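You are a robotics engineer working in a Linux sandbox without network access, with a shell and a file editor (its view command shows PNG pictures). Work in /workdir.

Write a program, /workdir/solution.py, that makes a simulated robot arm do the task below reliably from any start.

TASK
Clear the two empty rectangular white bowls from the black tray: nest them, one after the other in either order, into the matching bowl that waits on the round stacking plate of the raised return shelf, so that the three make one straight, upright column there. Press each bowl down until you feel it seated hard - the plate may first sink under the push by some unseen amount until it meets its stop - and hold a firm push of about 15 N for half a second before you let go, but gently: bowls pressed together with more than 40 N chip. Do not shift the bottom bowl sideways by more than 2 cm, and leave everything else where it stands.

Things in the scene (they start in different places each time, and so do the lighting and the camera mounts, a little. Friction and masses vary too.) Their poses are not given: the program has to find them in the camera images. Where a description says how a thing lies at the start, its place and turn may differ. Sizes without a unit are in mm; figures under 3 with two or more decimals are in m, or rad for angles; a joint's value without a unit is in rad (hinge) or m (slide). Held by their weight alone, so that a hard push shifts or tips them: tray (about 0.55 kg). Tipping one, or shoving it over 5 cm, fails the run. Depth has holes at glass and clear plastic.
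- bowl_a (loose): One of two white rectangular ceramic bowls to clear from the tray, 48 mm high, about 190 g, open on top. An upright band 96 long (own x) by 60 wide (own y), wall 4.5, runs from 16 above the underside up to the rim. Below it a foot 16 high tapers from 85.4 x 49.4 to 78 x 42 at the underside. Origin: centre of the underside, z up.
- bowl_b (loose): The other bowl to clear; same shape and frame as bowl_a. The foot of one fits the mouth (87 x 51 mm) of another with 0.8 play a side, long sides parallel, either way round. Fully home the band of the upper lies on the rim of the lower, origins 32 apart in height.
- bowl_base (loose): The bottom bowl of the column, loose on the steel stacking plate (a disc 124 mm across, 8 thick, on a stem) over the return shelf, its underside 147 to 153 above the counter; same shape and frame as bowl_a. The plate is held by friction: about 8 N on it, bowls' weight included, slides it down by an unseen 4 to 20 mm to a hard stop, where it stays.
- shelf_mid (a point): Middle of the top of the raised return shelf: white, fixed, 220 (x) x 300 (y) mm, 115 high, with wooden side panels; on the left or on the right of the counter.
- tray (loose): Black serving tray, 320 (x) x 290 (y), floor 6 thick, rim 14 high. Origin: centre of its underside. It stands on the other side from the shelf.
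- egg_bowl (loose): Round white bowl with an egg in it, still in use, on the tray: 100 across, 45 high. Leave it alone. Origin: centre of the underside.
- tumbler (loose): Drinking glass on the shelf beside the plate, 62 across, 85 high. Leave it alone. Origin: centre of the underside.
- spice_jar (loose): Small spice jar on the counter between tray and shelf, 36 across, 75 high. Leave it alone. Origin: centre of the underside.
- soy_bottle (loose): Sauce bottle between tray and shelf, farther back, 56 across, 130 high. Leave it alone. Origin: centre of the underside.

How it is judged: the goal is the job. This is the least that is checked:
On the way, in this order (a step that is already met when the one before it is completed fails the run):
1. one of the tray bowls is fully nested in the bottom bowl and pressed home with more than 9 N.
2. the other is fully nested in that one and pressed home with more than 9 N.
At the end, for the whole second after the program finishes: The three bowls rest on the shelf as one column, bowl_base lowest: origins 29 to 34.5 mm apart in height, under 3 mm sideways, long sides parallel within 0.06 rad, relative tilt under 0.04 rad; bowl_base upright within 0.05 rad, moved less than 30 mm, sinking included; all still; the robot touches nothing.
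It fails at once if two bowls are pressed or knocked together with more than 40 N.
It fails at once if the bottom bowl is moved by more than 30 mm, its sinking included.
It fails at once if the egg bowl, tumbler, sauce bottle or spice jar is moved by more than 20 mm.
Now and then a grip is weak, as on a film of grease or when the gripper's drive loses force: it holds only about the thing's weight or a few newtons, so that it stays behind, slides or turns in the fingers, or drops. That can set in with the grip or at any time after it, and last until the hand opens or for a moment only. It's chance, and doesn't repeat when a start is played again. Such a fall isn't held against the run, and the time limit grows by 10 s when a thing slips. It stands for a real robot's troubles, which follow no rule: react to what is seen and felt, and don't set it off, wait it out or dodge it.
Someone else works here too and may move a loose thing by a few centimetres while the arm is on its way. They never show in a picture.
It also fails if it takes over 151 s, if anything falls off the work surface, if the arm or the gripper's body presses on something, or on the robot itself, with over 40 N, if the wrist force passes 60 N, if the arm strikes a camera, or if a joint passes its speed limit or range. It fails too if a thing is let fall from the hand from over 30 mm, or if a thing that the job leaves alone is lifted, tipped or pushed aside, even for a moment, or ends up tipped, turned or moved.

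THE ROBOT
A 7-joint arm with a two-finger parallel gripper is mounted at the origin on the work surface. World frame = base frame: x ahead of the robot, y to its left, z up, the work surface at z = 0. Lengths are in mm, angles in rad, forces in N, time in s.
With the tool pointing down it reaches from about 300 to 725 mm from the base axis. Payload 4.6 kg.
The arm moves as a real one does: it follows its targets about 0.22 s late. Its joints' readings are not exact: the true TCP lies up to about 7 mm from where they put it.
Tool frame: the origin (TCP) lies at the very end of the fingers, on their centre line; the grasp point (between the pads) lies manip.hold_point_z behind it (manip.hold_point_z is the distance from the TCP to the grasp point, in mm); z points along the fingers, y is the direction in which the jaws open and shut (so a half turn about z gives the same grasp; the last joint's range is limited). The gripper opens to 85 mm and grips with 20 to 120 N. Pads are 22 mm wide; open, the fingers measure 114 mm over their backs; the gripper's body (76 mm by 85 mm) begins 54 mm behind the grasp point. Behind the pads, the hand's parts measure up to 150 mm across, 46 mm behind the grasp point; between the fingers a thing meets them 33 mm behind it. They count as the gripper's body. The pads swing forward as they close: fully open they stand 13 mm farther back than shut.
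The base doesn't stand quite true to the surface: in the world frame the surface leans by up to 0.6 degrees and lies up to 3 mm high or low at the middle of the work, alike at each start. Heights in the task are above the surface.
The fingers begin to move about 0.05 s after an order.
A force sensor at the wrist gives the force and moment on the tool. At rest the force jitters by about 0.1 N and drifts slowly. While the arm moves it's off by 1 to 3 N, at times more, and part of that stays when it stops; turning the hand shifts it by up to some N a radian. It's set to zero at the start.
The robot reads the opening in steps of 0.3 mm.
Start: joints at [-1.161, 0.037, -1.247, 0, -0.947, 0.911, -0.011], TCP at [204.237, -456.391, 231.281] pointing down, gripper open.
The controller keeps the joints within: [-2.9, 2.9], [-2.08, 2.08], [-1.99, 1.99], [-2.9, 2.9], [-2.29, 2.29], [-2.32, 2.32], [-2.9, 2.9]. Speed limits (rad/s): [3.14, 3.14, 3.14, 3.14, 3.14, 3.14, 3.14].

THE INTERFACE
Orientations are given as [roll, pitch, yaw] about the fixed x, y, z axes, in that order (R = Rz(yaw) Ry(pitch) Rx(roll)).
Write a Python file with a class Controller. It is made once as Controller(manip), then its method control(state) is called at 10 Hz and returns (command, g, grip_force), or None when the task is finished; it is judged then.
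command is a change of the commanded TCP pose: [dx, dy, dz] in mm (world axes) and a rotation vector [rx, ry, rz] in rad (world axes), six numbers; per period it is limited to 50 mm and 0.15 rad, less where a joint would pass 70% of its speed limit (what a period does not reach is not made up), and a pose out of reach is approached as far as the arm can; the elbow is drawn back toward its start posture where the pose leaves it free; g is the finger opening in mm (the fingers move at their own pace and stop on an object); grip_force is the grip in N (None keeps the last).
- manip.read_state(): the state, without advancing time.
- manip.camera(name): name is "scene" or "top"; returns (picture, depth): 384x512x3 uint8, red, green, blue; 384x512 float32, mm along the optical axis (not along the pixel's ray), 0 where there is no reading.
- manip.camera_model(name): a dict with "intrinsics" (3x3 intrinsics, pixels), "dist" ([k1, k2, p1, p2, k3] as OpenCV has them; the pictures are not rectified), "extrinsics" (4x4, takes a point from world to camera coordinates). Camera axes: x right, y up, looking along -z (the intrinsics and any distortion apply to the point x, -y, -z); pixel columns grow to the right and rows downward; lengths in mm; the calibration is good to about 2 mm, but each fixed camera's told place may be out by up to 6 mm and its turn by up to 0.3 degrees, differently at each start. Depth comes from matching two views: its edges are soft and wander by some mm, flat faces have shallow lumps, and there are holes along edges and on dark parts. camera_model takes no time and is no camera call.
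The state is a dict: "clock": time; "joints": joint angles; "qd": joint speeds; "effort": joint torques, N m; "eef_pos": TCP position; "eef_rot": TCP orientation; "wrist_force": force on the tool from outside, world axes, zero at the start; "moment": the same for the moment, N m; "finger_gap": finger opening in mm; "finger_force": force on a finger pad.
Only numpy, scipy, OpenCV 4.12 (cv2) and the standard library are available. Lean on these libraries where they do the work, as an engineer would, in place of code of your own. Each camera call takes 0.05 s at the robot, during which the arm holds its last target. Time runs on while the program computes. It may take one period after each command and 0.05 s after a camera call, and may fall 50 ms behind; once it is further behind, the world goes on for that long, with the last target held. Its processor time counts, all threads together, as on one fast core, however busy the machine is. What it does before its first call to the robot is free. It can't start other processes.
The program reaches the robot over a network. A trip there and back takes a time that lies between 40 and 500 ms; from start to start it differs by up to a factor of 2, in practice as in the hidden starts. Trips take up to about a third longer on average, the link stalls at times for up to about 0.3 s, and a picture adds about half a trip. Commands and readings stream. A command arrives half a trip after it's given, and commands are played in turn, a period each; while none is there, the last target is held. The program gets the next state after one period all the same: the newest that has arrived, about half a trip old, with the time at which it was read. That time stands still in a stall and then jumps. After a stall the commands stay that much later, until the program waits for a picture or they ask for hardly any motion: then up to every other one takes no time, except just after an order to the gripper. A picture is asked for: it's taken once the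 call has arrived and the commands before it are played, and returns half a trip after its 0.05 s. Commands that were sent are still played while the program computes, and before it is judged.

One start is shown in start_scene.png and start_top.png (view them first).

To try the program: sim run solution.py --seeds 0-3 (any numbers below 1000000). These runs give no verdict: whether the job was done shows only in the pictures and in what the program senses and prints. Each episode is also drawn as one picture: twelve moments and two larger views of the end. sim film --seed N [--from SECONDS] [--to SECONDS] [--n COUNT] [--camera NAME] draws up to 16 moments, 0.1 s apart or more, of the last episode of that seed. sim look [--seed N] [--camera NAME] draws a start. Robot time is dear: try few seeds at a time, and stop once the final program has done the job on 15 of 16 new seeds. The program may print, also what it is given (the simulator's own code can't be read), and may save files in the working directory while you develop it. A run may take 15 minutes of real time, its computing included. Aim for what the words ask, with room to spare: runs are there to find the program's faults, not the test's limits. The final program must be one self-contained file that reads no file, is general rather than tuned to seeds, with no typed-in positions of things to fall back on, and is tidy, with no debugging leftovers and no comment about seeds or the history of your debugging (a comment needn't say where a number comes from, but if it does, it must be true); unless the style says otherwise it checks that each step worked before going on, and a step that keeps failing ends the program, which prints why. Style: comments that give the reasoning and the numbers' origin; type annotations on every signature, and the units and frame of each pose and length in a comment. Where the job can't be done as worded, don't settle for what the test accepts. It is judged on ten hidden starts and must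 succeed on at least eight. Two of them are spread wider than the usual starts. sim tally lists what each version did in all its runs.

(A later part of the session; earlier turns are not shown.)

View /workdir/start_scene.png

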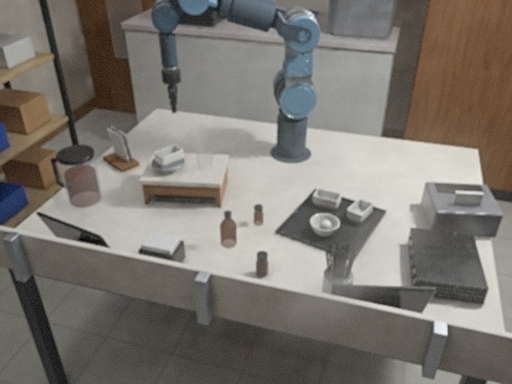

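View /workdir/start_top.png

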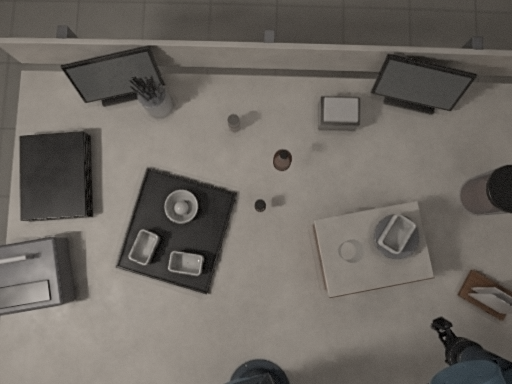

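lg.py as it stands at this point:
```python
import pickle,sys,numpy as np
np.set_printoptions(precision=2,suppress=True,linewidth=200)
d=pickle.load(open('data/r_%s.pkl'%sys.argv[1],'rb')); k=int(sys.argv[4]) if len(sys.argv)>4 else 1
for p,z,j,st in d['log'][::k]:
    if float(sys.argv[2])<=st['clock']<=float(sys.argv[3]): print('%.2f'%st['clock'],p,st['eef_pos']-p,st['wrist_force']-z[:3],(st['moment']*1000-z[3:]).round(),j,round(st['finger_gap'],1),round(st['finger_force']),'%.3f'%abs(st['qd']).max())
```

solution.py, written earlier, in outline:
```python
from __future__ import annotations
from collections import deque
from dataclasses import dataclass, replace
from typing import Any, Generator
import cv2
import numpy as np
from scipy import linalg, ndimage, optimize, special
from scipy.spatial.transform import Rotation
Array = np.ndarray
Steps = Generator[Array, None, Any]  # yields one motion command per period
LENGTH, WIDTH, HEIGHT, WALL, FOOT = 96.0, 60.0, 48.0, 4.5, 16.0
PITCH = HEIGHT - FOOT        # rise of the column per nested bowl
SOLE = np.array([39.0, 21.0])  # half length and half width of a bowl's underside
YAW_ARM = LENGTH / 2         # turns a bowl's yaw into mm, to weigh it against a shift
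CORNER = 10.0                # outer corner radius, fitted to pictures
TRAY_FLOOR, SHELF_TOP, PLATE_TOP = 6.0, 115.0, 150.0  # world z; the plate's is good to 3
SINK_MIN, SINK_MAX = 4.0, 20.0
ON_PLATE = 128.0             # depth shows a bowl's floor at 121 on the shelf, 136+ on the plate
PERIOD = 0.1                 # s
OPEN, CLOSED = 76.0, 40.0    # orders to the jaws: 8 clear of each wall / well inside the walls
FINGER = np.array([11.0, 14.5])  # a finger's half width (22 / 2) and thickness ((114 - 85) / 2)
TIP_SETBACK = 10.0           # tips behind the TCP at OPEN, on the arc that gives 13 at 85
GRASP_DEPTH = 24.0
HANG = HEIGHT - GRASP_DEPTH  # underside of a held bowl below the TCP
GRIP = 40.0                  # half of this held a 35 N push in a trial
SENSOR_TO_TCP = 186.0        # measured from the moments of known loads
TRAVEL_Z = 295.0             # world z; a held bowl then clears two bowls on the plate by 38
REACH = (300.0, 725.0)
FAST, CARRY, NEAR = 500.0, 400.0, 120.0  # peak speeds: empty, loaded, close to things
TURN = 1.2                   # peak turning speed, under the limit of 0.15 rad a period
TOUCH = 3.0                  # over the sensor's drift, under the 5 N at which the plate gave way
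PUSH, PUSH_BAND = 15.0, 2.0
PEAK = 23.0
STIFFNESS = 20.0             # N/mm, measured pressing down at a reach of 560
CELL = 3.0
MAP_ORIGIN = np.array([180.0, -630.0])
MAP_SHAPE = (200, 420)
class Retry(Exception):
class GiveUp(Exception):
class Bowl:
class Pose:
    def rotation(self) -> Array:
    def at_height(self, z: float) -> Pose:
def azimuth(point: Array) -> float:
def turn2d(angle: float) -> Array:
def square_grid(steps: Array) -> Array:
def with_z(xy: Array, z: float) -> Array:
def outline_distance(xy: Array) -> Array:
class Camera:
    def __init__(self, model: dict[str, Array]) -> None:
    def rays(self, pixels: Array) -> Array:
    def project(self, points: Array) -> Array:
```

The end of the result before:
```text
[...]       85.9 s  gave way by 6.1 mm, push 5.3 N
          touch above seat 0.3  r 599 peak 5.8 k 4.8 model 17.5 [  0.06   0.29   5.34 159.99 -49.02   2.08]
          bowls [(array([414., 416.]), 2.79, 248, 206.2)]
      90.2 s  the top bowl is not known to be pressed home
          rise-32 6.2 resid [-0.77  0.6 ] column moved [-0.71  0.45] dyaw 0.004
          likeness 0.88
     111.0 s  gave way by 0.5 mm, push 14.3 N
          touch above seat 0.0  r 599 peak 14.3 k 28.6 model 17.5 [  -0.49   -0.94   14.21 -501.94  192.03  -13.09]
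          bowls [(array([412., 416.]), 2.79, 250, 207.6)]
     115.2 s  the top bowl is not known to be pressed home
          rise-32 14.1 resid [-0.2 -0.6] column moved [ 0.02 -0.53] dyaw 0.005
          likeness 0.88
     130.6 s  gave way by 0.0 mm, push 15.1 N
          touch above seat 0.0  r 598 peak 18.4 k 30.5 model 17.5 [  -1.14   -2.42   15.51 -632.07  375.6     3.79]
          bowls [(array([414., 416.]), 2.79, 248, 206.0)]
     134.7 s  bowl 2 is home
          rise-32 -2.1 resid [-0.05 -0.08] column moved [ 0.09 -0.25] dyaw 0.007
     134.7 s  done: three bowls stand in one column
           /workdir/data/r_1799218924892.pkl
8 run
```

```bash
cd /workdir; python3 lg.py 1799218519212 33 56 5; echo;python3 lg.py 1799218519212 132 139 5; echo; python3 lg.py 1799218924892 80 112 5; echo;  python3 lg.py 1799218645371 27 36.5 2;echo; python3 lg.py 1799218645371 49.5 53.2 2;echo; python3 lg.py 1799218293704 55 58.2 2
```

```bash
cd /workdir; cat > ch.py <<'E'
import pickle,glob,numpy as np,cv2,sys
T=[]
for f in sorted(glob.glob('data/r_*'))[int(sys.argv[1]):]:
    d=pickle.load(open(f,'rb')); P=[p for p in d['pics'] if p[0]=='top']; a,b=P[0][1][0].mean(2),P[-1][1][0].mean(2)
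    im=np.clip(np.dstack([a,b*a.mean()/b.mean(),b*a.mean()/b.mean()])*1.4,0,255).astype(np.uint8)[90:330,50:470].copy(); cv2.putText(im,f[-10:-4],(3,12),0,.45,(0,0,255)); T.append(im)
T+=[0*T[0]]*(-len(T)%4)
cv2.imwrite('a.png',np.vstack([np.hstack(T[i:i+4]) for i in range(0,len(T),4)]))
E
rm data/r_1799218459100.pkl; python3 ch.py 0
```

View /workdir/a.png

```text
33.44 [625.08 245.19 221.76] [ 0.08 -0.21  3.86] [-0.18 -0.11  0.15] [ 2. -8.  8.] 40.0 59.3 44 0.004
33.94 [625.08 245.19 219.7 ] [ 0.07 -0.23  3.86] [ 0.33 -0.01  0.55] [ 7. 15. -2.] 40.0 59.3 44 0.015
34.43 [625.08 245.19 217.66] [ 0.08 -0.22  3.86] [0.27 0.02 0.19] [ 8. -4.  6.] 40.0 59.3 44 0.011
34.94 [625.08 245.19 215.08] [ 0.06 -0.22  3.86] [ 0.07 -0.01  0.07] [18. 23. -1.] 40.0 59.3 44 0.010
35.44 [625.08 245.19 212.93] [ 0.04 -0.16  3.86] [-0.12  0.39  0.6 ] [66. 94. -3.] 40.0 59.3 44 0.012
35.93 [625.08 245.19 210.75] [ 0.05 -0.16  3.86] [-0.41  0.1   0.33] [ 65. 100.  -1.] 40.0 59.3 44 0.012
36.43 [625.08 245.19 208.35] [ 0.03 -0.18  3.86] [-0.42  0.01  0.56] [ -4. 110. -13.] 40.0 59.3 44 0.012
36.94 [625.08 245.19 206.14] [ 0.03 -0.13  3.86] [-0.92  0.    0.81] [-14. 109.   8.] 40.0 59.3 44 0.011
37.43 [625.08 245.19 206.01] [ 0.12 -0.09  1.86] [-0.71  0.29  4.24] [183. 103.  11.] 40.0 59.3 45 0.011
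37.93 [625.08 245.19 203.65] [ 0.13 -0.09  1.86] [-0.27  0.39  4.96] [137. -58.  -0.] 40.0 59.3 45 0.012
38.44 [625.08 245.19 203.37] [-0.21 -0.23  1.86] [ 0.2  -0.02  0.24] [-12. -13.   9.] 40.0 59.3 44 0.001
38.94 [625.08 245.19 201.86] [ 0.15 -0.08  1.86] [-0.45  0.45  4.86] [176.  85.  11.] 40.0 59.3 45 0.003
39.44 [625.08 245.19 201.25] [ 0.1  -0.11  1.86] [0.22 0.43 5.13] [ 173. -100.   11.] 40.0 59.3 45 0.009
39.94 [625.08 245.19 200.18] [ 0.07 -0.16  1.86] [0.22 0.74 4.94] [ 262. -108.    4.] 40.0 59.3 45 0.003
40.44 [625.08 245.19 198.9 ] [ 0.07 -0.18  1.86] [0.28 0.88 4.88] [ 288. -136.    2.] 40.0 59.3 45 0.007
40.94 [625.08 245.19 198.18] [ 0.06 -0.17  1.86] [0.59 0.79 4.76] [ 278. -162.    9.] 40.0 59.3 45 0.007
41.44 [625.08 245.19 197.03] [ 0.06 -0.18  1.86] [0.65 0.69 4.67] [ 258. -178.    2.] 40.0 59.3 45 0.003
41.93 [625.08 245.19 195.97] [ 0.05 -0.18  1.86] [0.38 0.81 4.86] [ 268. -196.   12.] 40.0 59.3 45 0.006
42.44 [625.08 245.19 195.07] [ 0.06 -0.17  1.86] [0.87 0.63 5.08] [ 252. -208.    7.] 40.0 59.3 45 0.005
42.94 [625.08 245.19 194.  ] [ 0.09 -0.23  1.86] [0.3  0.18 7.02] [109. -64.  16.] 40.0 59.3 47 0.004
43.44 [625.08 245.19 193.09] [ 0.09 -0.24  1.86] [ 0.37 -0.02  7.45] [111. -91.  15.] 40.0 59.3 48 0.006
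43.93 [625.08 245.19 192.07] [ 0.09 -0.22  1.86] [0.47 0.23 7.8 ] [120. -82.  21.] 40.0 59.3 50 0.004
44.44 [625.08 245.19 191.29] [ 0.09 -0.23  1.86] [0.4  0.07 7.69] [123. -93.  24.] 40.0 59.3 51 0.002
44.94 [625.08 245.19 190.3 ] [ 0.11 -0.23  1.86] [0.44 0.05 7.37] [ 167. -114.   23.] 40.0 59.3 48 0.004
45.43 [625.08 245.19 189.51] [ 0.1  -0.23  1.86] [0.51 0.35 7.21] [ 189. -127.   17.] 40.0 59.3 48 0.005
45.94 [625.08 245.19 188.49] [ 0.09 -0.23  1.86] [0.75 0.35 7.42] [ 235. -174.   15.] 40.0 59.3 48 0.004
46.44 [625.08 245.19 187.6 ] [ 0.08 -0.23  1.86] [0.68 0.76 7.38] [ 276. -173.    8.] 40.0 59.3 48 0.004
46.94 [625.08 245.19 186.69] [ 0.09 -0.24  1.86] [0.78 0.62 7.05] [ 272. -192.   27.] 40.0 59.3 48 0.004
47.44 [625.08 245.19 185.75] [ 0.08 -0.23  1.86] [0.84 0.65 7.2 ] [ 298. -209.   17.] 40.0 59.3 48 0.006
47.94 [625.08 245.19 184.85] [ 0.08 -0.23  1.86] [0.87 0.8  7.39] [ 301. -221.   20.] 40.0 59.5 48 0.005
48.44 [625.08 245.19 183.91] [ 0.07 -0.22  1.86] [0.89 0.9  7.24] [ 334. -216.   23.] 40.0 59.5 48 0.006
48.93 [625.08 245.19 184.1 ] [ 0.07 -0.24  1.02] [ 0.23 -0.16 10.91] [ 87. -30.  29.] 40.0 59.5 49 0.003
49.44 [625.08 245.19 184.1 ] [ 0.13 -0.22  0.97] [-2.79 -1.3  20.38] [-145.  567.   40.] 40.0 59.5 50 0.003
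49.94 [625.08 245.19 184.1 ] [ 0.13 -0.22  0.97] [-2.94 -1.5  22.02] [-216.  628.   42.] 40.0 59.5 51 0.001
50.44 [625.08 245.19 184.62] [ 0.12 -0.23  0.44] [-2.07 -1.26 22.5 ] [-111.  475.   31.] 40.0 59.5 51 0.002
50.94 [625.08 245.19 184.62] [ 0.09 -0.23  0.48] [-0.68 -0.05 13.34] [ 39. 115.  28.] 40.0 59.5 50 0.001
51.44 [625.08 245.19 184.41] [ 0.07 -0.24  0.7 ] [ 0.08 -0.17 11.66] [43. 31. 33.] 40.0 59.5 49 0.001
51.94 [625.08 245.19 184.41] [ 0.06 -0.24  0.69] [ 0.32 -0.07 11.52] [ 65. -17.  26.] 40.0 59.5 49 0.001
52.44 [625.08 245.19 184.17] [ 0.06 -0.24  0.94] [ 0.51  0.04 11.64] [104. -46.  20.] 40.0 59.5 49 0.001
52.94 [625.08 245.19 184.17] [ 0.06 -0.24  0.93] [ 0.51  0.17 11.81] [113. -80.  19.] 40.0 59.5 49 0.001
53.44 [625.08 245.19 183.94] [ 0.06 -0.24  1.18] [ 0.66  0.2  11.97] [ 134. -117.   17.] 40.0 59.5 49 0.002
53.93 [625.08 245.19 183.94] [ 0.05 -0.24  1.17] [ 0.9   0.19 12.25] [ 156. -158.   26.] 40.0 59.5 49 0.001
54.43 [625.08 245.19 183.94] [ 0.08 -0.23  1.16] [-0.28 -0.41 14.17] [64. 98. 27.] 40.0 59.5 50 0.001
54.94 [625.08 245.19 183.94] [ 0.08 -0.24  1.16] [-0.41 -0.21 15.11] [ 52. 108.  38.] 40.0 59.5 50 0.001
55.44 [625.08 245.19 184.89] [ 0.09 -0.23  0.2 ] [-0.57 -0.26 15.26] [ 63. 100.  34.] 76.0 59.5 50 0.001
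55.94 [625.08 245.19 184.89] [ 0.07 -0.24  0.22] [-0.47 -0.41 10.04] [-10. 108.  29.] 76.0 59.5 49 0.002

132.49 [625.17 245.07 232.39] [ 0.03 -0.16  1.84] [0.04 0.17 0.18] [14. 14. -1.] 40.0 59.3 45 0.005
132.99 [625.17 245.07 231.35] [ 0.03 -0.16  1.84] [0.03 0.07 0.15] [-5. -8.  4.] 40.0 59.3 45 0.005
133.49 [625.17 245.07 230.35] [ 0.03 -0.17  1.84] [ 0.02 -0.1   0.07] [-4. 10. -0.] 40.0 59.3 45 0.006
133.99 [625.17 245.07 229.34] [ 0.03 -0.16  1.84] [-0.06 -0.16 -0.01] [-8.  5. -6.] 40.0 59.3 45 0.006
134.48 [625.17 245.07 228.32] [ 0.02 -0.16  1.84] [-0.16  0.06 -0.39] [  4.  -2. -15.] 40.0 59.3 45 0.007
134.98 [625.17 245.07 227.34] [ 0.03 -0.17  1.84] [-0.01 -0.03 -0.13] [-3. -8.  3.] 40.0 59.3 45 0.005
135.49 [625.17 245.07 226.44] [ 0.05 -0.15  1.84] [-0.3   0.14  0.72] [13. 11. -3.] 40.0 59.3 45 0.006
135.99 [625.17 245.07 225.57] [ 0.15 -0.12  1.84] [-0.48 -0.91  6.31] [-74.  48.   9.] 40.0 59.3 47 0.007
136.48 [625.17 245.07 224.66] [ 0.07 -0.14  1.84] [-0.34 -0.66  6.73] [ 20. -23.  -2.] 40.0 59.3 48 0.004
136.99 [625.17 245.07 223.55] [ 0.05 -0.15  1.84] [-0.18 -0.48  6.44] [ 51. -24.  -5.] 40.0 59.3 50 0.005
137.48 [625.17 245.07 222.69] [ 0.06 -0.15  1.84] [ 0.   -0.5   6.83] [32. -7.  5.] 40.0 59.3 52 0.006
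137.99 [625.17 245.07 221.71] [ 0.07 -0.15  1.84] [-0.42 -0.14  7.11] [19. -5. 11.] 40.0 59.3 53 0.005
138.49 [625.17 245.07 220.75] [ 0.07 -0.15  1.84] [-0.28 -0.32  7.26] [31. -3. 14.] 40.0 59.3 55 0.006
138.99 [625.17 245.07 221.88] [ 0.08 -0.14 -0.15] [-0.28 -0.53  7.6 ] [37. -8. 11.] 40.0 59.3 57 0.005

80.14 [424.87 421.91 227.08] [ 0.06 -0.21  1.61] [ 0.11 -0.06  0.3 ] [  2.  -2. -18.] 40.0 59.3 35 0.005
80.64 [424.87 421.91 225.98] [ 0.06 -0.2   1.61] [0.16 0.2  0.13] [ 7. -2.  5.] 40.0 59.3 35 0.006
81.14 [424.87 421.91 224.87] [ 0.06 -0.21  1.61] [-0.32 -0.01  0.16] [ 8. -3. -5.] 40.0 59.3 35 0.005
81.64 [424.87 421.91 223.75] [ 0.06 -0.21  1.61] [-0.25  0.2   0.22] [  8. -11.   4.] 40.0 59.3 35 0.005
82.14 [424.87 421.91 222.66] [ 0.06 -0.21  1.61] [-0.23  0.12  0.46] [ -8.   3. -13.] 40.0 59.3 35 0.005
82.64 [424.87 421.91 221.57] [ 0.06 -0.2   1.61] [0.05 0.13 0.18] [10.  7. -3.] 40.0 59.3 35 0.005
83.14 [424.87 421.91 220.65] [ 0.11 -0.11  1.61] [-0.31  0.08  3.42] [60. 16. -1.] 40.0 59.3 36 0.004
83.63 [424.87 421.91 219.59] [ 0.07 -0.1   1.61] [-0.09 -0.05  5.65] [ 77. -44.  -7.] 40.0 59.3 37 0.004
84.14 [424.87 421.91 218.45] [ 0.03 -0.14  1.61] [-0.    0.1   5.84] [157. -51. -14.] 40.0 59.3 39 0.005
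84.64 [424.87 421.91 217.38] [ 0.   -0.16  1.61] [-0.28  0.29  5.62] [147. -53.  -6.] 40.0 59.5 35 0.007
85.14 [424.87 421.91 216.29] [ 0.01 -0.15  1.61] [-0.02  0.44  5.46] [155. -54.  -6.] 40.0 59.5 35 0.006
85.64 [424.87 421.91 215.17] [ 0.01 -0.16  1.61] [-0.07  0.22  5.42] [162. -40.   3.] 40.0 59.5 35 0.005
86.14 [424.87 421.91 215.82] [ 0.01 -0.15 -0.15] [-0.06  0.39  5.26] [148. -45.  -8.] 40.0 59.5 35 0.004
86.64 [424.87 421.91 215.82] [-0.12 -0.3  -0.57] [0.21 0.05 1.94] [-16.  19.   2.] 76.0 64.1 0 0.009
87.14 [424.87 421.91 279.38] [ -0.05  -0.2  -63.21] [0.08 0.18 1.73] [-12.   9.  -9.] 76.0 76.1 0 0.010
87.64 [388.68 434.43 295.  ] [ 36.2  -12.66 -33.65] [0.47 0.12 1.2 ] [ -1.  10. -10.] 76.0 76.1 0 0.382
88.14 [305.65 452.89 295.  ] [ 96.43 -22.81  -0.03] [0.08 1.09 1.24] [-11.  -9.  -8.] 76.0 76.1 0 0.534
88.64 [228.85 457.5  295.  ] [98.32 -8.09  0.84] [0.55 0.36 1.64] [-3.  9. -9.] 76.0 76.1 0 0.874
89.14 [204.24 456.38 295.  ] [41.48  1.03  0.91] [0.31 1.37 1.31] [  6.  19. -14.] 76.0 76.1 0 0.704
89.64 [205.72 456.49 295.  ] [ 0.9  -0.13  0.62] [-0.11  1.3   1.3 ] [  3.  27. -10.] 76.0 76.1 0 0.100
91.51 [254.58 457.4  295.  ] [-50.21  -1.26   0.2 ] [0.12 2.07 2.08] [  5.  27. -25.] 76.0 76.1 0 0.073
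92.01 [339.98 447.24 295.  ] [-101.1    10.22    0.06] [-0.27  1.81  1.31] [-1. 25. -2.] 76.0 76.1 0 0.658
92.51 [410.92 427.5  295.  ] [-92.79  23.64   0.07] [ 0.44 -0.    0.37] [-5.  5. -7.] 76.0 76.1 0 0.879
93.00 [424.35 422.57 295.74] [-29.36  10.2   -0.79] [ 0.48 -0.    2.14] [ -6. -12.  13.] 76.0 76.1 0 0.595
94.02 [424.35 422.57 284.76] [ 0.01 -0.1  11.32] [-0.36  0.04  1.8 ] [ 4. 11. -8.] 76.0 76.1 0 0.002
94.52 [424.35 422.57 240.74] [ 0.46  0.18 51.04] [-0.08  0.13  2.61] [11.  1. -3.] 76.0 76.1 0 0.146
95.02 [424.35 422.57 240.74] [ 0.04 -0.24  7.33] [-0.21 -0.11  1.93] [-9. 13.  1.] 76.0 76.1 0 0.143
95.53 [424.35 422.57 240.74] [ 0.09 -0.17  0.41] [-0.32  0.12  2.18] [ 1.  8. -6.] 76.0 76.1 0 0.004
96.03 [424.35 422.57 239.54] [-0.01 -0.28  1.46] [-0.08 -0.01 -0.06] [ 3. -4. -6.] 76.0 76.1 0 0.002
96.53 [424.35 422.57 238.33] [ 0.19 -0.07  2.39] [-0.08  0.04 -0.16] [-3.  0. -5.] 76.0 76.1 0 0.011
97.03 [424.35 422.57 236.16] [ 0.08 -0.2   2.39] [ 0.03 -0.12  0.1 ] [3. 6. 5.] 76.0 76.1 0 0.004
97.53 [424.35 422.57 234.26] [ 0.05 -0.22  2.39] [-0.07 -0.26 -0.21] [ 9. -3.  7.] 76.0 76.1 0 0.007
98.03 [424.35 422.57 232.51] [ 0.06 -0.22  2.39] [-0.17 -0.13 -0.34] [-11.   6.  -5.] 76.0 76.1 0 0.008
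98.53 [424.35 422.57 230.83] [ 0.06 -0.22  2.39] [-0.25  0.11  0.01] [ -3.   6. -11.] 76.0 76.1 0 0.009
99.03 [424.35 422.57 221.74] [ 0.07 -0.21  9.74] [-0.29 -0.04  0.22] [ -4. -11.  -4.] 76.0 76.1 0 0.015
99.52 [424.35 422.57 221.74] [ 0.05 -0.23  0.71] [ 0.02 -0.02  0.01] [-5. -5. -0.] 40.0 72.6 0 0.010
100.03 [424.35 422.57 224.24] [ 0.16 -0.12 -1.95] [ 0.01 -0.02  1.04] [110. -98. -15.] 40.0 59.8 13 0.001
100.52 [424.35 422.57 224.24] [-0.09 -0.36 -1.53] [-0.36 -0.07 -0.94] [ 58. -20.  10.] 40.0 59.8 13 0.022
101.02 [424.35 422.57 224.24] [ 0.05 -0.22  0.15] [-0.07 -0.16 -0.87] [-2. -5. -4.] 40.0 59.8 12 0.001
101.53 [424.35 422.57 222.97] [ 0.05 -0.23  1.49] [ 0.04 -0.07 -0.01] [ 29. -28.   6.] 40.0 59.8 13 0.002
102.03 [424.35 422.57 221.89] [ 0.1  -0.17  1.49] [-0.14 -0.17  2.26] [ 22. -27.  18.] 40.0 59.8 14 0.004
102.53 [424.35 422.57 220.84] [ 0.05 -0.24  1.49] [-0.14 -0.21  2.26] [47. -6.  6.] 40.0 59.8 15 0.007
103.03 [424.35 422.57 219.93] [ 0.07 -0.22  1.49] [-0.05 -0.2   2.29] [ 47. -31.  12.] 40.0 59.8 13 0.007
103.53 [424.35 422.57 218.94] [ 0.07 -0.22  1.49] [-0.06 -0.32  2.36] [ 41. -19.  -2.] 40.0 59.8 13 0.005
104.03 [424.35 422.57 217.91] [ 0.07 -0.22  1.49] [ 0.05 -0.04  2.13] [ 42. -12.  11.] 40.0 59.8 13 0.004
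104.53 [424.35 422.57 216.87] [ 0.06 -0.22  1.49] [-0.26 -0.    2.27] [45. -7.  3.] 40.0 59.8 13 0.004
105.03 [424.35 422.57 215.85] [ 0.06 -0.22  1.49] [-0.06  0.02  2.46] [ 48. -24.  13.] 40.0 59.8 13 0.004
105.52 [424.35 422.57 214.85] [ 0.06 -0.22  1.49] [0.04 0.02 2.08] [ 47. -19.  15.] 40.0 59.8 13 0.005
106.03 [424.35 422.57 213.82] [ 0.03 -0.19  1.49] [ 0.08 -0.16  2.32] [36. -3. 13.] 40.0 59.8 13 0.005
106.53 [424.35 422.57 212.81] [ 0.04 -0.19  1.49] [ 0.08 -0.06  2.33] [47.  0. 12.] 40.0 59.8 13 0.004
107.03 [424.35 422.57 211.79] [ 0.03 -0.19  1.49] [-0.09  0.03  2.11] [38. -9. -0.] 40.0 59.8 13 0.005
107.53 [424.35 422.57 210.77] [ 0.04 -0.2   1.49] [ 0.   -0.21  2.26] [ 29. -14.  27.] 40.0 59.8 13 0.005
108.03 [424.35 422.57 209.76] [ 0.04 -0.19  1.49] [-0.18 -0.1   2.14] [ 29. -12.  -2.] 40.0 59.8 13 0.005
108.53 [424.35 422.57 208.74] [ 0.03 -0.19  1.49] [ 0.17 -0.14  2.39] [ 31. -18.  10.] 40.0 59.8 13 0.004
109.02 [424.35 422.57 208.  ] [ 0.09 -0.14  1.49] [-0.17 -0.74  7.21] [-220.  127.   -4.] 40.0 59.8 14 0.004
109.53 [424.35 422.57 208.53] [ 0.23 -0.    0.71] [-0.79 -1.32 13.78] [-565.  266.  -10.] 40.0 59.8 14 0.002
110.03 [424.35 422.57 208.53] [0.25 0.   0.69] [-0.73 -1.33 14.28] [-551.  240.  -15.] 40.0 60.1 13 0.002
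110.53 [424.35 422.57 208.53] [0.25 0.01 0.7 ] [-0.73 -1.17 14.3 ] [-561.  244.  -12.] 40.0 60.1 13 0.002
111.03 [424.35 422.57 209.03] [ 0.23 -0.01  0.18] [-0.53 -1.09 14.33] [-495.  188.  -17.] 40.0 60.1 13 0.001
111.53 [424.35 422.57 209.03] [ 0.22 -0.02  0.18] [-0.15 -0.76 13.8 ] [-481.  161.  -14.] 76.0 60.1 13 0.001

27.13 [ 502.42 -257.08  218.05] [ 0.03 -0.23  3.46] [-0.06  0.19  0.04] [ 6.  4. -6.] 40.0 59.3 43 0.013
27.33 [ 502.42 -257.08  216.93] [ 0.03 -0.23  3.46] [-0.19  0.13  0.01] [-6. -7. -5.] 40.0 59.3 43 0.012
27.53 [ 502.42 -257.08  215.9 ] [ 0.02 -0.23  3.46] [ 0.13 -0.03 -0.01] [ 4.  5. 11.] 40.0 59.3 43 0.011
27.73 [ 502.42 -257.08  214.82] [ 0.02 -0.23  3.46] [ 0.05  0.26 -0.05] [  1. -12.  -5.] 40.0 59.3 43 0.011
27.93 [ 502.42 -257.08  213.75] [ 0.03 -0.23  3.46] [-0.1  -0.01 -0.18] [  7.   6. -11.] 40.0 59.3 43 0.011
28.13 [ 502.42 -257.08  212.69] [ 0.03 -0.23  3.46] [-0.07 -0.09 -0.03] [-0.  2.  5.] 40.0 59.3 43 0.011
28.33 [ 502.42 -257.08  211.61] [ 0.03 -0.23  3.46] [ 0.21  0.2  -0.34] [ 5.  6. -7.] 40.0 59.3 43 0.012
28.53 [ 502.42 -257.08  210.56] [ 0.02 -0.22  3.46] [-0.06 -0.09 -0.2 ] [14.  8.  3.] 40.0 59.3 43 0.011
28.73 [ 502.42 -257.08  209.48] [ 0.01 -0.22  3.46] [0.03 0.33 0.05] [101.  11.  11.] 40.0 59.3 43 0.012
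28.93 [ 502.42 -257.08  208.4 ] [ 0.01 -0.21  3.46] [-0.2   0.29 -0.01] [ 94. -17.  10.] 40.0 59.3 43 0.011
29.13 [ 502.42 -257.08  207.36] [ 0.03 -0.22  3.46] [0.58 0.44 0.15] [ 71. -57. -12.] 40.0 59.3 43 0.010
29.33 [ 502.42 -257.08  206.27] [ 0.01 -0.22  3.46] [ 0.12  0.15 -0.02] [ 69. -63.   4.] 40.0 59.3 43 0.012
29.53 [ 502.42 -257.08  205.19] [-0.01 -0.21  3.46] [0.28 0.61 0.3 ] [ 68. -56.  -4.] 40.0 59.3 43 0.012
29.73 [ 502.42 -257.08  204.12] [-0.03 -0.19  3.46] [0.17 0.55 0.36] [ 77. -61.   3.] 40.0 59.3 43 0.013
29.93 [ 502.42 -257.08  203.04] [-0.03 -0.14  3.46] [0.4  0.46 0.58] [ 61. -57.   9.] 40.0 59.3 43 0.011
30.13 [ 502.42 -257.08  204.3 ] [ 0.1  -0.2   1.46] [-0.6   0.27  5.23] [-22. -66. -13.] 40.0 59.3 44 0.009
30.33 [ 502.42 -257.08  203.16] [ 0.07 -0.18  1.43] [ 0.29 -0.11  5.36] [-142. -175.  -21.] 40.0 59.3 44 0.012
30.53 [ 502.42 -257.08  202.07] [ 0.06 -0.19  1.46] [-0.05 -0.53  5.52] [-187. -199.  -17.] 40.0 59.3 44 0.003
30.73 [ 502.42 -257.08  202.05] [ 0.05 -0.19  1.46] [ 0.19 -0.25  5.28] [-165. -207.  -25.] 40.0 59.3 44 0.001
30.93 [ 502.42 -257.08  202.05] [ 0.06 -0.18  1.46] [ 0.06 -0.28  5.38] [-160. -205.  -29.] 40.0 59.3 44 0.001
31.13 [ 502.42 -257.08  201.42] [ 0.08 -0.2   1.46] [-0.16 -0.33  5.45] [-160. -151.   -6.] 40.0 59.3 44 0.006
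31.33 [ 502.42 -257.08  201.05] [ 0.07 -0.2   1.46] [ 0.09 -0.29  5.38] [-176. -165.  -16.] 40.0 59.3 44 0.003
31.53 [ 502.42 -257.08  200.87] [ 0.08 -0.2   1.46] [-0.18 -0.11  5.55] [-173. -156.  -26.] 40.0 59.3 44 0.005
31.73 [ 502.42 -257.08  200.33] [ 0.08 -0.2   1.46] [-0.24 -0.2   5.49] [-193. -165.  -23.] 40.0 59.3 44 0.006
31.93 [ 502.42 -257.08  199.97] [ 0.08 -0.19  1.46] [-0.17 -0.54  5.36] [-190. -176.  -18.] 40.0 59.3 44 0.004
32.13 [ 502.42 -257.08  200.37] [ 0.11 -0.22  0.88] [-1.11 -0.49 10.05] [-271.   61.  -32.] 40.0 59.3 45 0.001
32.33 [ 502.42 -257.08  200.37] [ 0.15 -0.23  0.83] [-3.76  0.89 19.05] [-18. 523. -16.] 40.0 59.3 46 0.003
32.53 [ 502.42 -257.08  200.37] [ 0.17 -0.26  0.8 ] [-5.53  1.91 25.25] [203. 842. -14.] 40.0 59.3 46 0.001
32.73 [ 502.42 -257.08  200.37] [ 0.17 -0.25  0.8 ] [-5.26  1.8  25.33] [200. 843.  -9.] 40.0 59.3 46 0.001
32.92 [ 502.42 -257.08  200.37] [ 0.17 -0.26  0.79] [-5.41  1.97 25.13] [213. 835.  -6.] 40.0 59.3 46 0.001
33.13 [ 502.42 -257.08  200.37] [ 0.16 -0.26  0.8 ] [-5.56  1.96 25.27] [207. 847.  -5.] 40.0 59.3 46 0.001
33.33 [ 502.42 -257.08  200.89] [ 0.17 -0.26  0.27] [-5.55  2.01 25.3 ] [207. 837.  -3.] 40.0 59.3 46 0.001
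33.53 [ 502.42 -257.08  200.89] [ 0.17 -0.26  0.28] [-5.45  1.87 25.4 ] [189. 832. -11.] 40.0 59.3 46 0.001
33.73 [ 502.42 -257.08  200.89] [ 0.17 -0.26  0.28] [-5.47  1.75 25.57] [212. 841.  -8.] 40.0 59.3 46 0.002
33.93 [ 502.42 -257.08  200.89] [ 0.17 -0.26  0.29] [-5.36  1.85 23.82] [240. 843. -19.] 40.0 59.3 46 0.001
34.13 [ 502.42 -257.08  200.89] [ 0.17 -0.25  0.28] [-5.53  1.8  23.17] [246. 832. -11.] 40.0 59.3 46 0.001
34.33 [ 502.42 -257.08  201.3 ] [ 0.17 -0.25 -0.13] [-5.19  2.07 23.13] [244. 848. -13.] 40.0 59.3 46 0.001
34.52 [ 502.42 -257.08  201.3 ] [ 0.18 -0.26 -0.12] [-5.36  1.99 23.04] [241. 833. -24.] 40.0 59.3 46 0.001
34.73 [ 502.42 -257.08  201.3 ] [ 0.17 -0.26 -0.12] [-4.92  1.82 21.58] [233. 774. -11.] 40.0 59.3 46 0.003
34.93 [ 502.42 -257.08  201.3 ] [ 0.21 -0.28 -0.09] [-3.69  1.45 16.23] [245. 566.  -2.] 40.0 59.3 45 0.000
35.13 [ 502.42 -257.08  201.3 ] [ 0.22 -0.27 -0.08] [-3.65  1.77 15.05] [248. 539.  -1.] 40.0 59.3 45 0.001
35.33 [ 502.42 -257.08  201.3 ] [ 0.2  -0.26 -0.08] [-3.53  1.38 14.65] [184. 487. -17.] 40.0 59.3 45 0.001
35.53 [ 502.42 -257.08  201.3 ] [ 0.2  -0.27 -0.09] [-3.56  1.26 14.92] [194. 498.   1.] 40.0 59.3 45 0.001
35.73 [ 502.42 -257.08  201.3 ] [ 0.2  -0.27 -0.08] [-3.63  1.37 14.76] [176. 483. -14.] 40.0 59.3 45 0.001
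35.93 [ 502.42 -257.08  201.3 ] [ 0.21 -0.26 -0.08] [-3.47  1.52 14.83] [180. 494. -17.] 40.0 59.3 45 0.001
36.13 [ 502.42 -257.08  200.94] [ 0.21 -0.27  0.29] [-3.46  1.45 14.73] [193. 477. -14.] 40.0 59.3 45 0.001
36.33 [ 502.42 -257.08  200.94] [ 0.2  -0.26  0.29] [-3.54  1.58 14.45] [190. 481.  -5.] 40.0 59.3 45 0.001

49.55 [395.46 346.81  42.53] [ 0.05 -0.22  1.87] [-0.11  0.09 -0.19] [ 3.  4. -0.] 76.0 76.1 0 0.002
49.75 [395.46 346.81  42.03] [ 0.06 -0.21  1.87] [-0.17 -0.12 -0.11] [ 8.  0. 15.] 76.0 76.1 0 0.004
49.95 [395.46 346.81  41.42] [ 0.06 -0.22  1.87] [ 0.01 -0.16 -0.14] [-2. -4. -2.] 76.0 76.1 0 0.004
50.15 [395.46 346.81  40.91] [ 0.05 -0.21  1.87] [ 0.23 -0.22 -0.18] [-9.  3.  8.] 76.0 76.1 0 0.002
50.35 [395.46 346.81  40.38] [ 0.07 -0.22  1.87] [-0.02  0.1  -0.14] [-0.  7. -3.] 76.0 76.1 0 0.005
50.55 [395.46 346.81  39.8 ] [ 0.06 -0.22  1.87] [ 0.09  0.05 -0.09] [-3.  2.  5.] 76.0 76.1 0 0.005
50.75 [395.46 346.81  36.17] [ 0.06 -0.22  4.98] [ 0.1   0.11 -0.13] [ 4. 11.  3.] 76.0 76.1 0 0.004
50.95 [395.46 346.81  30.  ] [ 0.06 -0.21 10.6 ] [-0.23 -0.05  0.09] [  1.   6. -16.] 76.0 76.1 0 0.004
51.15 [395.46 346.81  30.  ] [ 0.07 -0.21  9.95] [ 0.24  0.08 -0.13] [ -4.  21. -11.] 76.0 76.1 0 0.011
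51.35 [395.46 346.81  30.  ] [ 0.11 -0.18  5.3 ] [0.07 0.09 0.33] [10. -6.  4.] 40.0 76.1 0 0.043
51.55 [395.46 346.81  30.  ] [-0.02 -0.28  1.15] [ 0.16  0.02 -0.11] [ 9.  2. -3.] 40.0 76.1 0 0.013
51.75 [395.46 346.81  30.  ] [ 0.19 -0.11  0.7 ] [-2.84 -1.24 17.54] [-225.  609.   11.] 40.0 59.3 39 0.002
51.95 [395.46 346.81  30.  ] [ 0.2  -0.12  0.7 ] [-3.59 -1.97 17.18] [-370.  674.   -1.] 40.0 59.3 39 0.001
52.15 [395.46 346.81  47.62] [  0.2   -0.1  -16.92] [-3.66 -2.13 17.2 ] [-402.  704.   -4.] 40.0 59.3 39 0.001
52.35 [395.46 346.81  92.22] [  0.22  -0.1  -61.58] [-0.74 -0.85  4.74] [-149.  121.  -22.] 40.0 59.3 44 0.007
52.55 [395.46 346.81 151.42] [   0.11   -0.19 -120.12] [-0.1   0.04 -2.66] [ 80. -19.  -6.] 40.0 59.5 18 0.064
52.75 [395.46 346.81 212.81] [  -0.03   -0.31 -161.17] [-0.02  0.16 -1.33] [ 3.  2. -8.] 40.0 57.1 0 0.231
52.95 [395.46 346.81 212.81] [   0.78    0.39 -117.9 ] [-1.27 -0.17 -0.54] [11. -0.  1.] 76.0 40.0 0 0.400
53.15 [395.46 346.81 212.81] [  1.23   0.77 -61.16] [0.83 0.55 0.98] [ 1. -1.  2.] 76.0 40.0 0 0.558

55.07 [ 488.37 -234.06   40.48] [ 0.05 -0.2   1.97] [-0.32  0.06  0.08] [ 2. 10.  3.] 76.0 76.1 0 0.004
55.27 [ 488.37 -234.06   39.99] [ 0.07 -0.16  1.97] [-0.34  0.3   0.09] [7. 7. 2.] 76.0 76.1 0 0.006
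55.47 [ 488.37 -234.06   39.4 ] [ 0.06 -0.14  1.97] [-0.5   0.15 -0.13] [ 1. -8. 10.] 76.0 76.1 0 0.005
55.67 [ 488.37 -234.06   30.91] [ 0.06 -0.15  9.97] [-0.4   0.08 -0.19] [-2. -6. 14.] 76.0 76.1 0 0.003
55.86 [ 488.37 -234.06   30.  ] [ 0.06 -0.15 10.41] [-0.14  0.15 -0.13] [ 5.  5. -3.] 76.0 76.1 0 0.003
56.06 [ 488.37 -234.06   30.  ] [ 0.09 -0.17  9.61] [0.   0.14 0.12] [ 2. -5. -0.] 40.0 76.1 0 0.016
56.26 [ 488.37 -234.06   30.  ] [ 0.08 -0.16  4.4 ] [ 0.4   0.26 -0.23] [-9.  8. 12.] 40.0 76.1 0 0.037
56.47 [ 488.37 -234.06   30.  ] [-0.   -0.12  0.91] [ 0.09  0.   -0.39] [-0. -4.  1.] 40.0 76.1 0 0.009
56.66 [ 488.37 -234.06   30.  ] [ 0.26 -0.24  0.72] [-3.5   1.17 15.92] [ 96. 664.   6.] 40.0 59.3 40 0.002
56.87 [ 488.37 -234.06   30.  ] [ 0.32 -0.27  0.55] [-0.36 -0.26  2.04] [-176.   23.    1.] 40.0 59.5 23 0.004
57.07 [ 488.37 -234.06   47.62] [  0.29  -0.26 -17.25] [ 0.33 -0.88  1.69] [-238.  -66.   24.] 40.0 59.5 20 0.002
57.26 [ 488.37 -234.06   92.22] [  0.24  -0.23 -61.93] [ 0.55 -0.65  2.01] [-220.  -92.   16.] 40.0 59.5 20 0.001
57.47 [ 488.37 -234.06  151.42] [   0.22   -0.21 -121.14] [ 0.56 -0.66  1.14] [-199.  -80.   27.] 40.0 59.5 20 0.002
57.67 [ 488.37 -234.06  212.81] [  -0.52    0.15 -171.07] [-0.67  0.1  -3.04] [11.  8. 10.] 40.0 59.5 16 0.170
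57.87 [ 488.37 -234.06  240.45] [   0.59   -0.4  -161.92] [ 0.42 -0.27 -0.95] [ 5. -2.  1.] 76.0 40.9 0 0.340
58.06 [ 488.37 -234.06  240.45] [   1.22   -0.71 -111.04] [ 0.47  0.37 -0.5 ] [11.  4. -3.] 76.0 40.0 0 0.504
```

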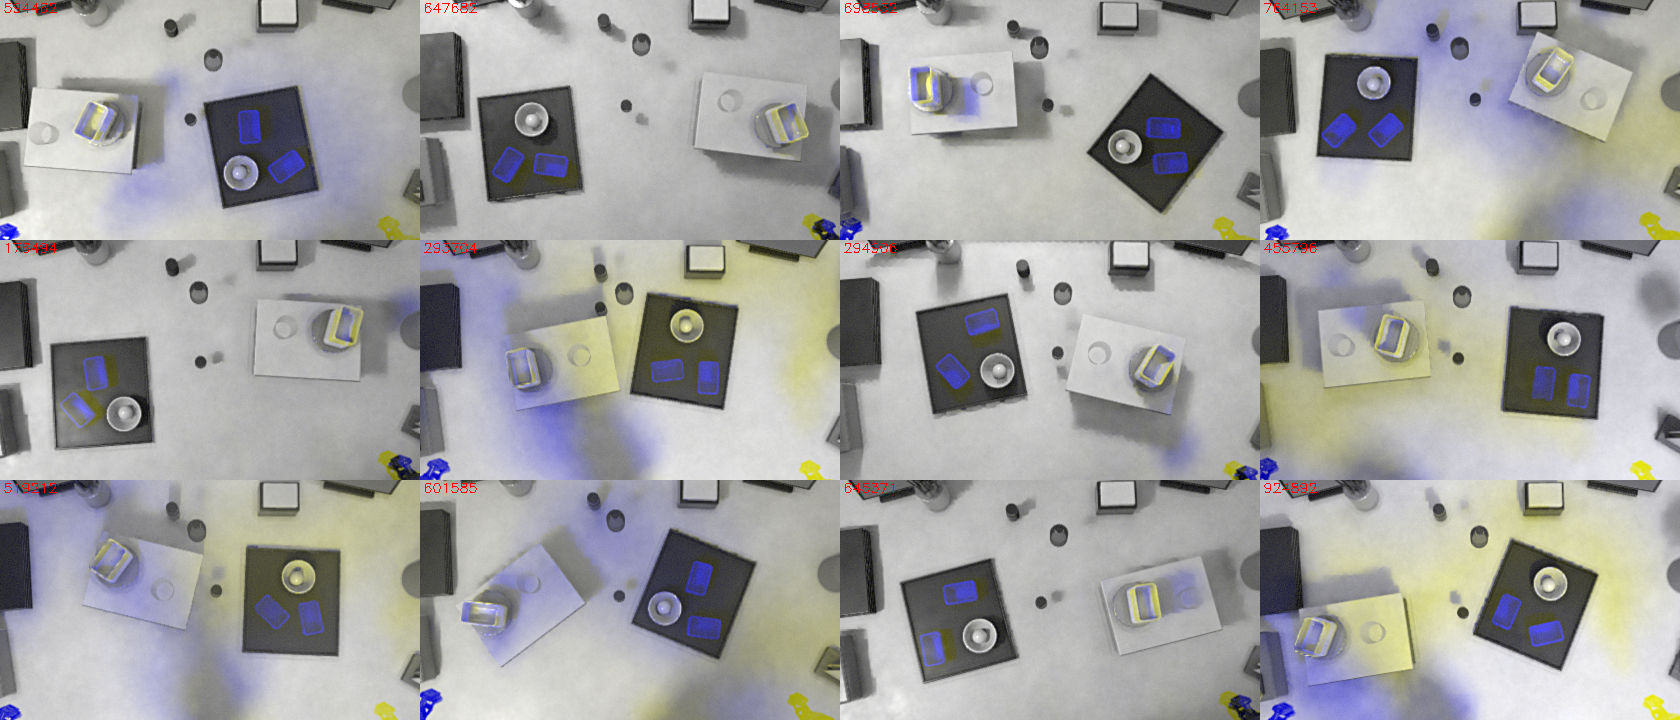

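```bash
cd /workdir; cat > lk.py <<'E'
import pickle,glob,numpy as np,cv2,sys
import solution as S
T=[];np.set_printoptions(precision=2,suppress=True,linewidth=200)
for f in sorted(glob.glob('data/r_*'))[int(sys.argv[1]):]:
    d=pickle.load(open(f,'rb')); cam=S.Camera(d['scene']); ref=None
    for n,im,st in d['pics']:
        if n!='scene': continue
        g=S.grey_of(im[0]); p=st['eef_pos']
        if abs(S.azimuth(p))>1.1: ref=g; continue
        held=st['finger_gap']<70; off=d['ev'][0]['sites'][0 if p[2]>150 else 1][1]
        b=S.Bowl(p[:2]+off,0,p[2]-(64 if held else 50),0); v=S.likeness(cam,ref,g,b)
        sh=[]
        for a in np.arange(8)*np.pi/4:
            c=np.r_[b.xy,b.rim]; du=cam.project(c+[20*np.cos(a),20*np.sin(a),0])-cam.project(c)
            sh.append(S.likeness(cam,ref,cv2.warpAffine(g,np.array([[1,0,du[0]],[0,1,du[1]]]),(512,384)),b))
        print('%.2f/%.2f'%(v,max(sh)),end=' ')
        if v<.86:
            c=tuple(cam.project(np.r_[b.xy,b.rim-24])); im=np.hstack([cv2.resize(cv2.getRectSubPix(x,(41,31),c),None,fx=5,fy=5,interpolation=2) for x in (ref,g)]).clip(0,255).astype(np.uint8)
            im=cv2.cvtColor(im,8); cv2.rectangle(im,(245,50),(370,120),(0,0,255)); cv2.putText(im,'%.2f'%v,(3,14),0,.5,(0,0,255)); T.append(im)
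    print()
T+=[0*T[0]]*(-len(T)%4)
cv2.imwrite('a.png',np.vstack([np.hstack(T[i:i+4]) for i in range(0,len(T),4)]))
E
python3 lk.py 0
cat > rs.py <<'E'
import pickle,glob,numpy as np,sys
import solution as S
np.set_printoptions(precision=2,suppress=True,linewidth=200)
A=[];y=[]
for f in sorted(glob.glob('data/r_*'))[int(sys.argv[1]):]:
    d=pickle.load(open(f,'rb')); 
    if not d['ev']: continue
    o0=d['ev'][0]['off']; seen=set()
    for e in d['ev']:
        k=tuple(e['src'][0]['xy'])
        if k in seen: continue
        seen.add(k)
        c=e['col']; res=e['res']+e['off']-o0; az=S.azimuth(c['xy']); yaw=az+(c['yaw']-az+np.pi/2)%np.pi-np.pi/2
        src=e['src'][0]; a2=S.azimuth(src['xy']); r=res@S.turn2d(yaw); u=yaw-az; w=src['yaw']-a2
        s=np.sign(az)
        # unknowns: shelf radial, tangential, tangential*side ; tray radial, tangential, tang*side
        A.append([np.cos(u),np.sin(u),s*np.sin(u),-np.cos(w),-np.sin(w),s*np.sin(w)]); y.append(r[0])
        A.append([-np.sin(u),np.cos(u),s*np.cos(u),0,0,0]); y.append(r[1])
        print(f[-10:-4],'az %.2f u %.2f w %.2f'%(az,u,w),r)
A=np.array(A);y=np.array(y); x=np.linalg.lstsq(A,y,rcond=None)[0]; e=y-A@x
print(x,np.sqrt(np.diag(np.linalg.inv(A.T@A)))*e.std(),'rms',np.sqrt((y[::2]**2).mean()),np.sqrt((y[1::2]**2).mean()),'->',e[::2].std(),e[1::2].std())
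E
python3 rs.py 0
```

View /workdir/a.png

```text
0.99/0.42 0.96/0.19 0.91/0.52 0.94/0.32 
0.99/0.17 0.98/0.25 0.99/0.27 0.94/0.14 
0.98/0.26 0.99/0.16 0.99/0.40 0.99/0.15 0.97/0.11 
0.99/0.49 0.93/0.66 0.93/0.62 0.85/0.44 
0.99/0.56 0.98/0.38 0.98/0.59 0.98/0.39 
0.85/0.50 0.83/0.12 0.96/0.19 0.93/0.24 0.72/0.25 0.85/0.16 
0.99/0.54 0.99/0.55 0.98/0.15 0.99/0.22 0.85/0.30 
0.92/0.49 0.85/0.36 0.97/0.15 0.81/0.36 
0.90/0.50 0.78/0.16 0.70/0.44 0.69/0.43 0.98/0.24 0.69/0.27 0.86/0.40 
0.98/0.41 0.81/0.45 0.91/0.18 0.84/0.24 
0.99/0.42 0.98/0.30 0.99/0.47 0.99/0.50 0.95/0.27 
0.95/0.30 0.70/0.36 0.86/0.30 0.97/0.10 0.84/0.37 0.87/0.30 0.88/0.38 
594462 az 0.51 u -0.95 w -0.43 [-1.27  2.33]
594462 az 0.51 u -0.95 w 0.31 [-0.7   2.41]
647682 az -0.68 u 1.06 w -1.32 [1.92 0.01]
647682 az -0.68 u 1.06 w 0.87 [ 0.4 -0.9]
698532 az 0.49 u -0.39 w -1.00 [1.23 3.18]
698532 az 0.49 u -0.39 w -0.72 [1.61 2.76]
764153 az -0.33 u -0.31 w -1.46 [3.75 2.12]
764153 az -0.34 u -0.30 w -1.31 [5.48 1.84]
176494 az -0.55 u 0.25 w -0.43 [ 1.06 -0.62]
176494 az -0.55 u 0.25 w -0.07 [-0.69 -0.81]
293704 az 0.53 u -0.25 w -1.23 [-3.91 -0.3 ]
293704 az 0.53 u -0.28 w 0.39 [-1.86 -1.16]
294906 az -0.49 u -0.05 w 0.22 [0.24 1.87]
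294906 az -0.49 u -0.04 w -1.56 [6.55 2.  ]
455796 az 0.31 u -0.53 w 0.54 [0.66 0.83]
455796 az 0.31 u -0.54 w 0.36 [1.16 1.03]
519212 az 0.37 u -0.96 w 1.21 [3.03 1.61]
519212 az 0.37 u -0.96 w 0.78 [0.27 1.13]
601585 az 0.69 u 0.79 w 0.11 [-1.14 -2.12]
601585 az 0.68 u 0.79 w -1.15 [-0.85 -1.92]
645371 az -0.46 u 0.59 w 1.29 [-2.35 -1.76]
645371 az -0.46 u 0.58 w -0.54 [-0.92 -1.55]
924892 az 0.79 u -1.13 w -0.88 [-1.94  2.58]
924892 az 0.79 u -1.13 w -0.22 [-1.73  3.18]
[ 2.57  0.25 -0.41  2.88  0.33  2.02] [0.41 0.27 0.3  0.6  0.4  0.38] rms 2.4465224363992997 1.8664209244181553 -> 1.5059411512769725 1.0115812628642662
```

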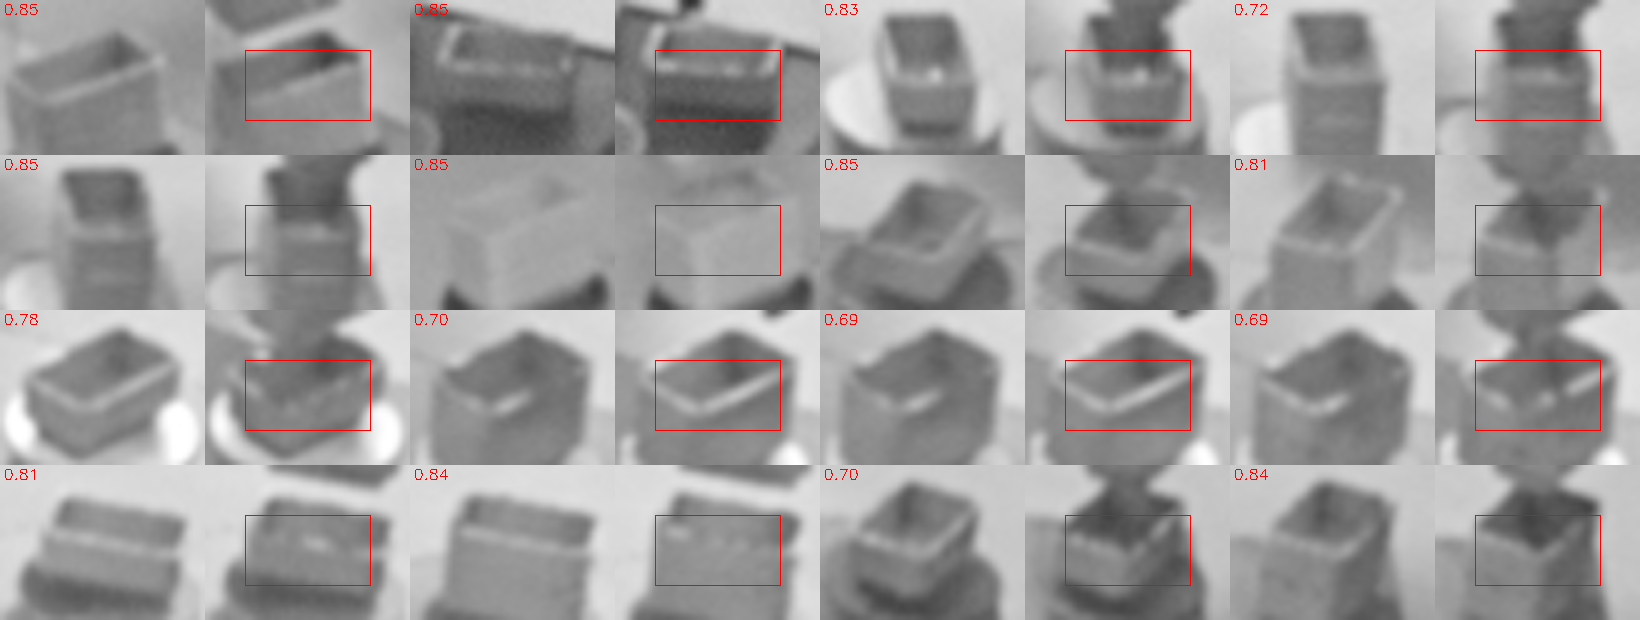

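```bash
cd /workdir; cat > rs2.py <<'E'
import pickle,glob,numpy as np,sys
import solution as S
np.set_printoptions(precision=2,suppress=True,linewidth=200)
C=lambda v:v[0]+1j*v[1]
D=[]
for f in sorted(glob.glob('data/r_*')):
    d=pickle.load(open(f,'rb')); cam=S.Camera(d['top']); sites=[]
    for n,im,st in d['pics']:
        if n=='top' and st['finger_gap']<1:
            o,sc=S.locate_hand(cam,S.grey_of(im[0]),st['eef_pos'],S.Rotation.from_euler('xyz',st['eef_rot']).as_matrix())
            if sc>.88: sites.append((C(st['eef_pos']),C(o)))
    seen=set()
    for e in d['ev']:
        k=tuple(e['src'][0]['xy'])
        if k in seen: continue
        seen.add(k); D.append((sites,e))
def resid(p,mode):
    o=[]
    for sites,e in D:
        (p0,o0),(p1,o1)=sites; o0=o0+p0/abs(p0)*p[0]; o1=o1+p1/abs(p1)*p[1]
        f=(lambda z:o0+(o1-o0)*(z-p0)/(p1-p0)) if mode==0 else (lambda z:o0+(o1-o0)*((z-p0)/(p1-p0)).real)
        c=e['col']; az=S.azimuth(c['xy']); yaw=az+(c['yaw']-az+np.pi/2)%np.pi-np.pi/2; src=e['src'][0]
        r=(C(e['res']+e['off'])-f(C(c['xy'])))/np.exp(1j*yaw)
        ein=((f(C(src['xy']))-C(e['sites'][1][1]))/np.exp(1j*src['yaw'])).real
        o+=[r.real-ein,r.imag]
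    return np.array(o)
for m in (0,1):
    r=S.optimize.least_squares(resid,[0,0],args=(m,)); print(r.x,np.sqrt((r.fun.reshape(-1,2)**2).mean(0))); print(r.fun.reshape(-1,2).T)
E
python3 rs2.py
```

```text
[ 3.04 -4.64] [2.74 1.47]
[[ 0.16 -0.65  0.35 -0.26  0.39  2.14  2.77  4.46  3.71  1.21 -8.23 -2.49 -1.73  4.58  0.71  0.03  2.44  0.96  0.84 -1.13 -4.89 -0.19 -0.14  1.04]
 [-0.65 -0.56  3.54  2.63  1.54  1.12  1.21  0.89  0.25  0.05 -1.22 -2.19  1.78  1.92 -2.04 -1.84 -0.24 -0.75  0.29  0.48  1.21  1.39  0.23  0.84]]
[ 3.24 -5.34] [2.35 1.32]
[[ 0.6  -0.69  1.34  0.64  0.8   2.14  0.87  3.4   1.38  0.51 -7.72 -1.75  0.27  3.96  2.29  1.63  2.13  0.98 -0.32 -1.64 -3.65  1.05 -0.65 -0.33]
 [-0.48 -0.39  2.92  2.    1.35  0.93  1.15  0.82  0.05 -0.14 -1.12 -2.09  1.67  1.8  -1.52 -1.33 -0.7  -1.18  0.66  0.86  1.39  1.58 -0.84 -0.23]]
```

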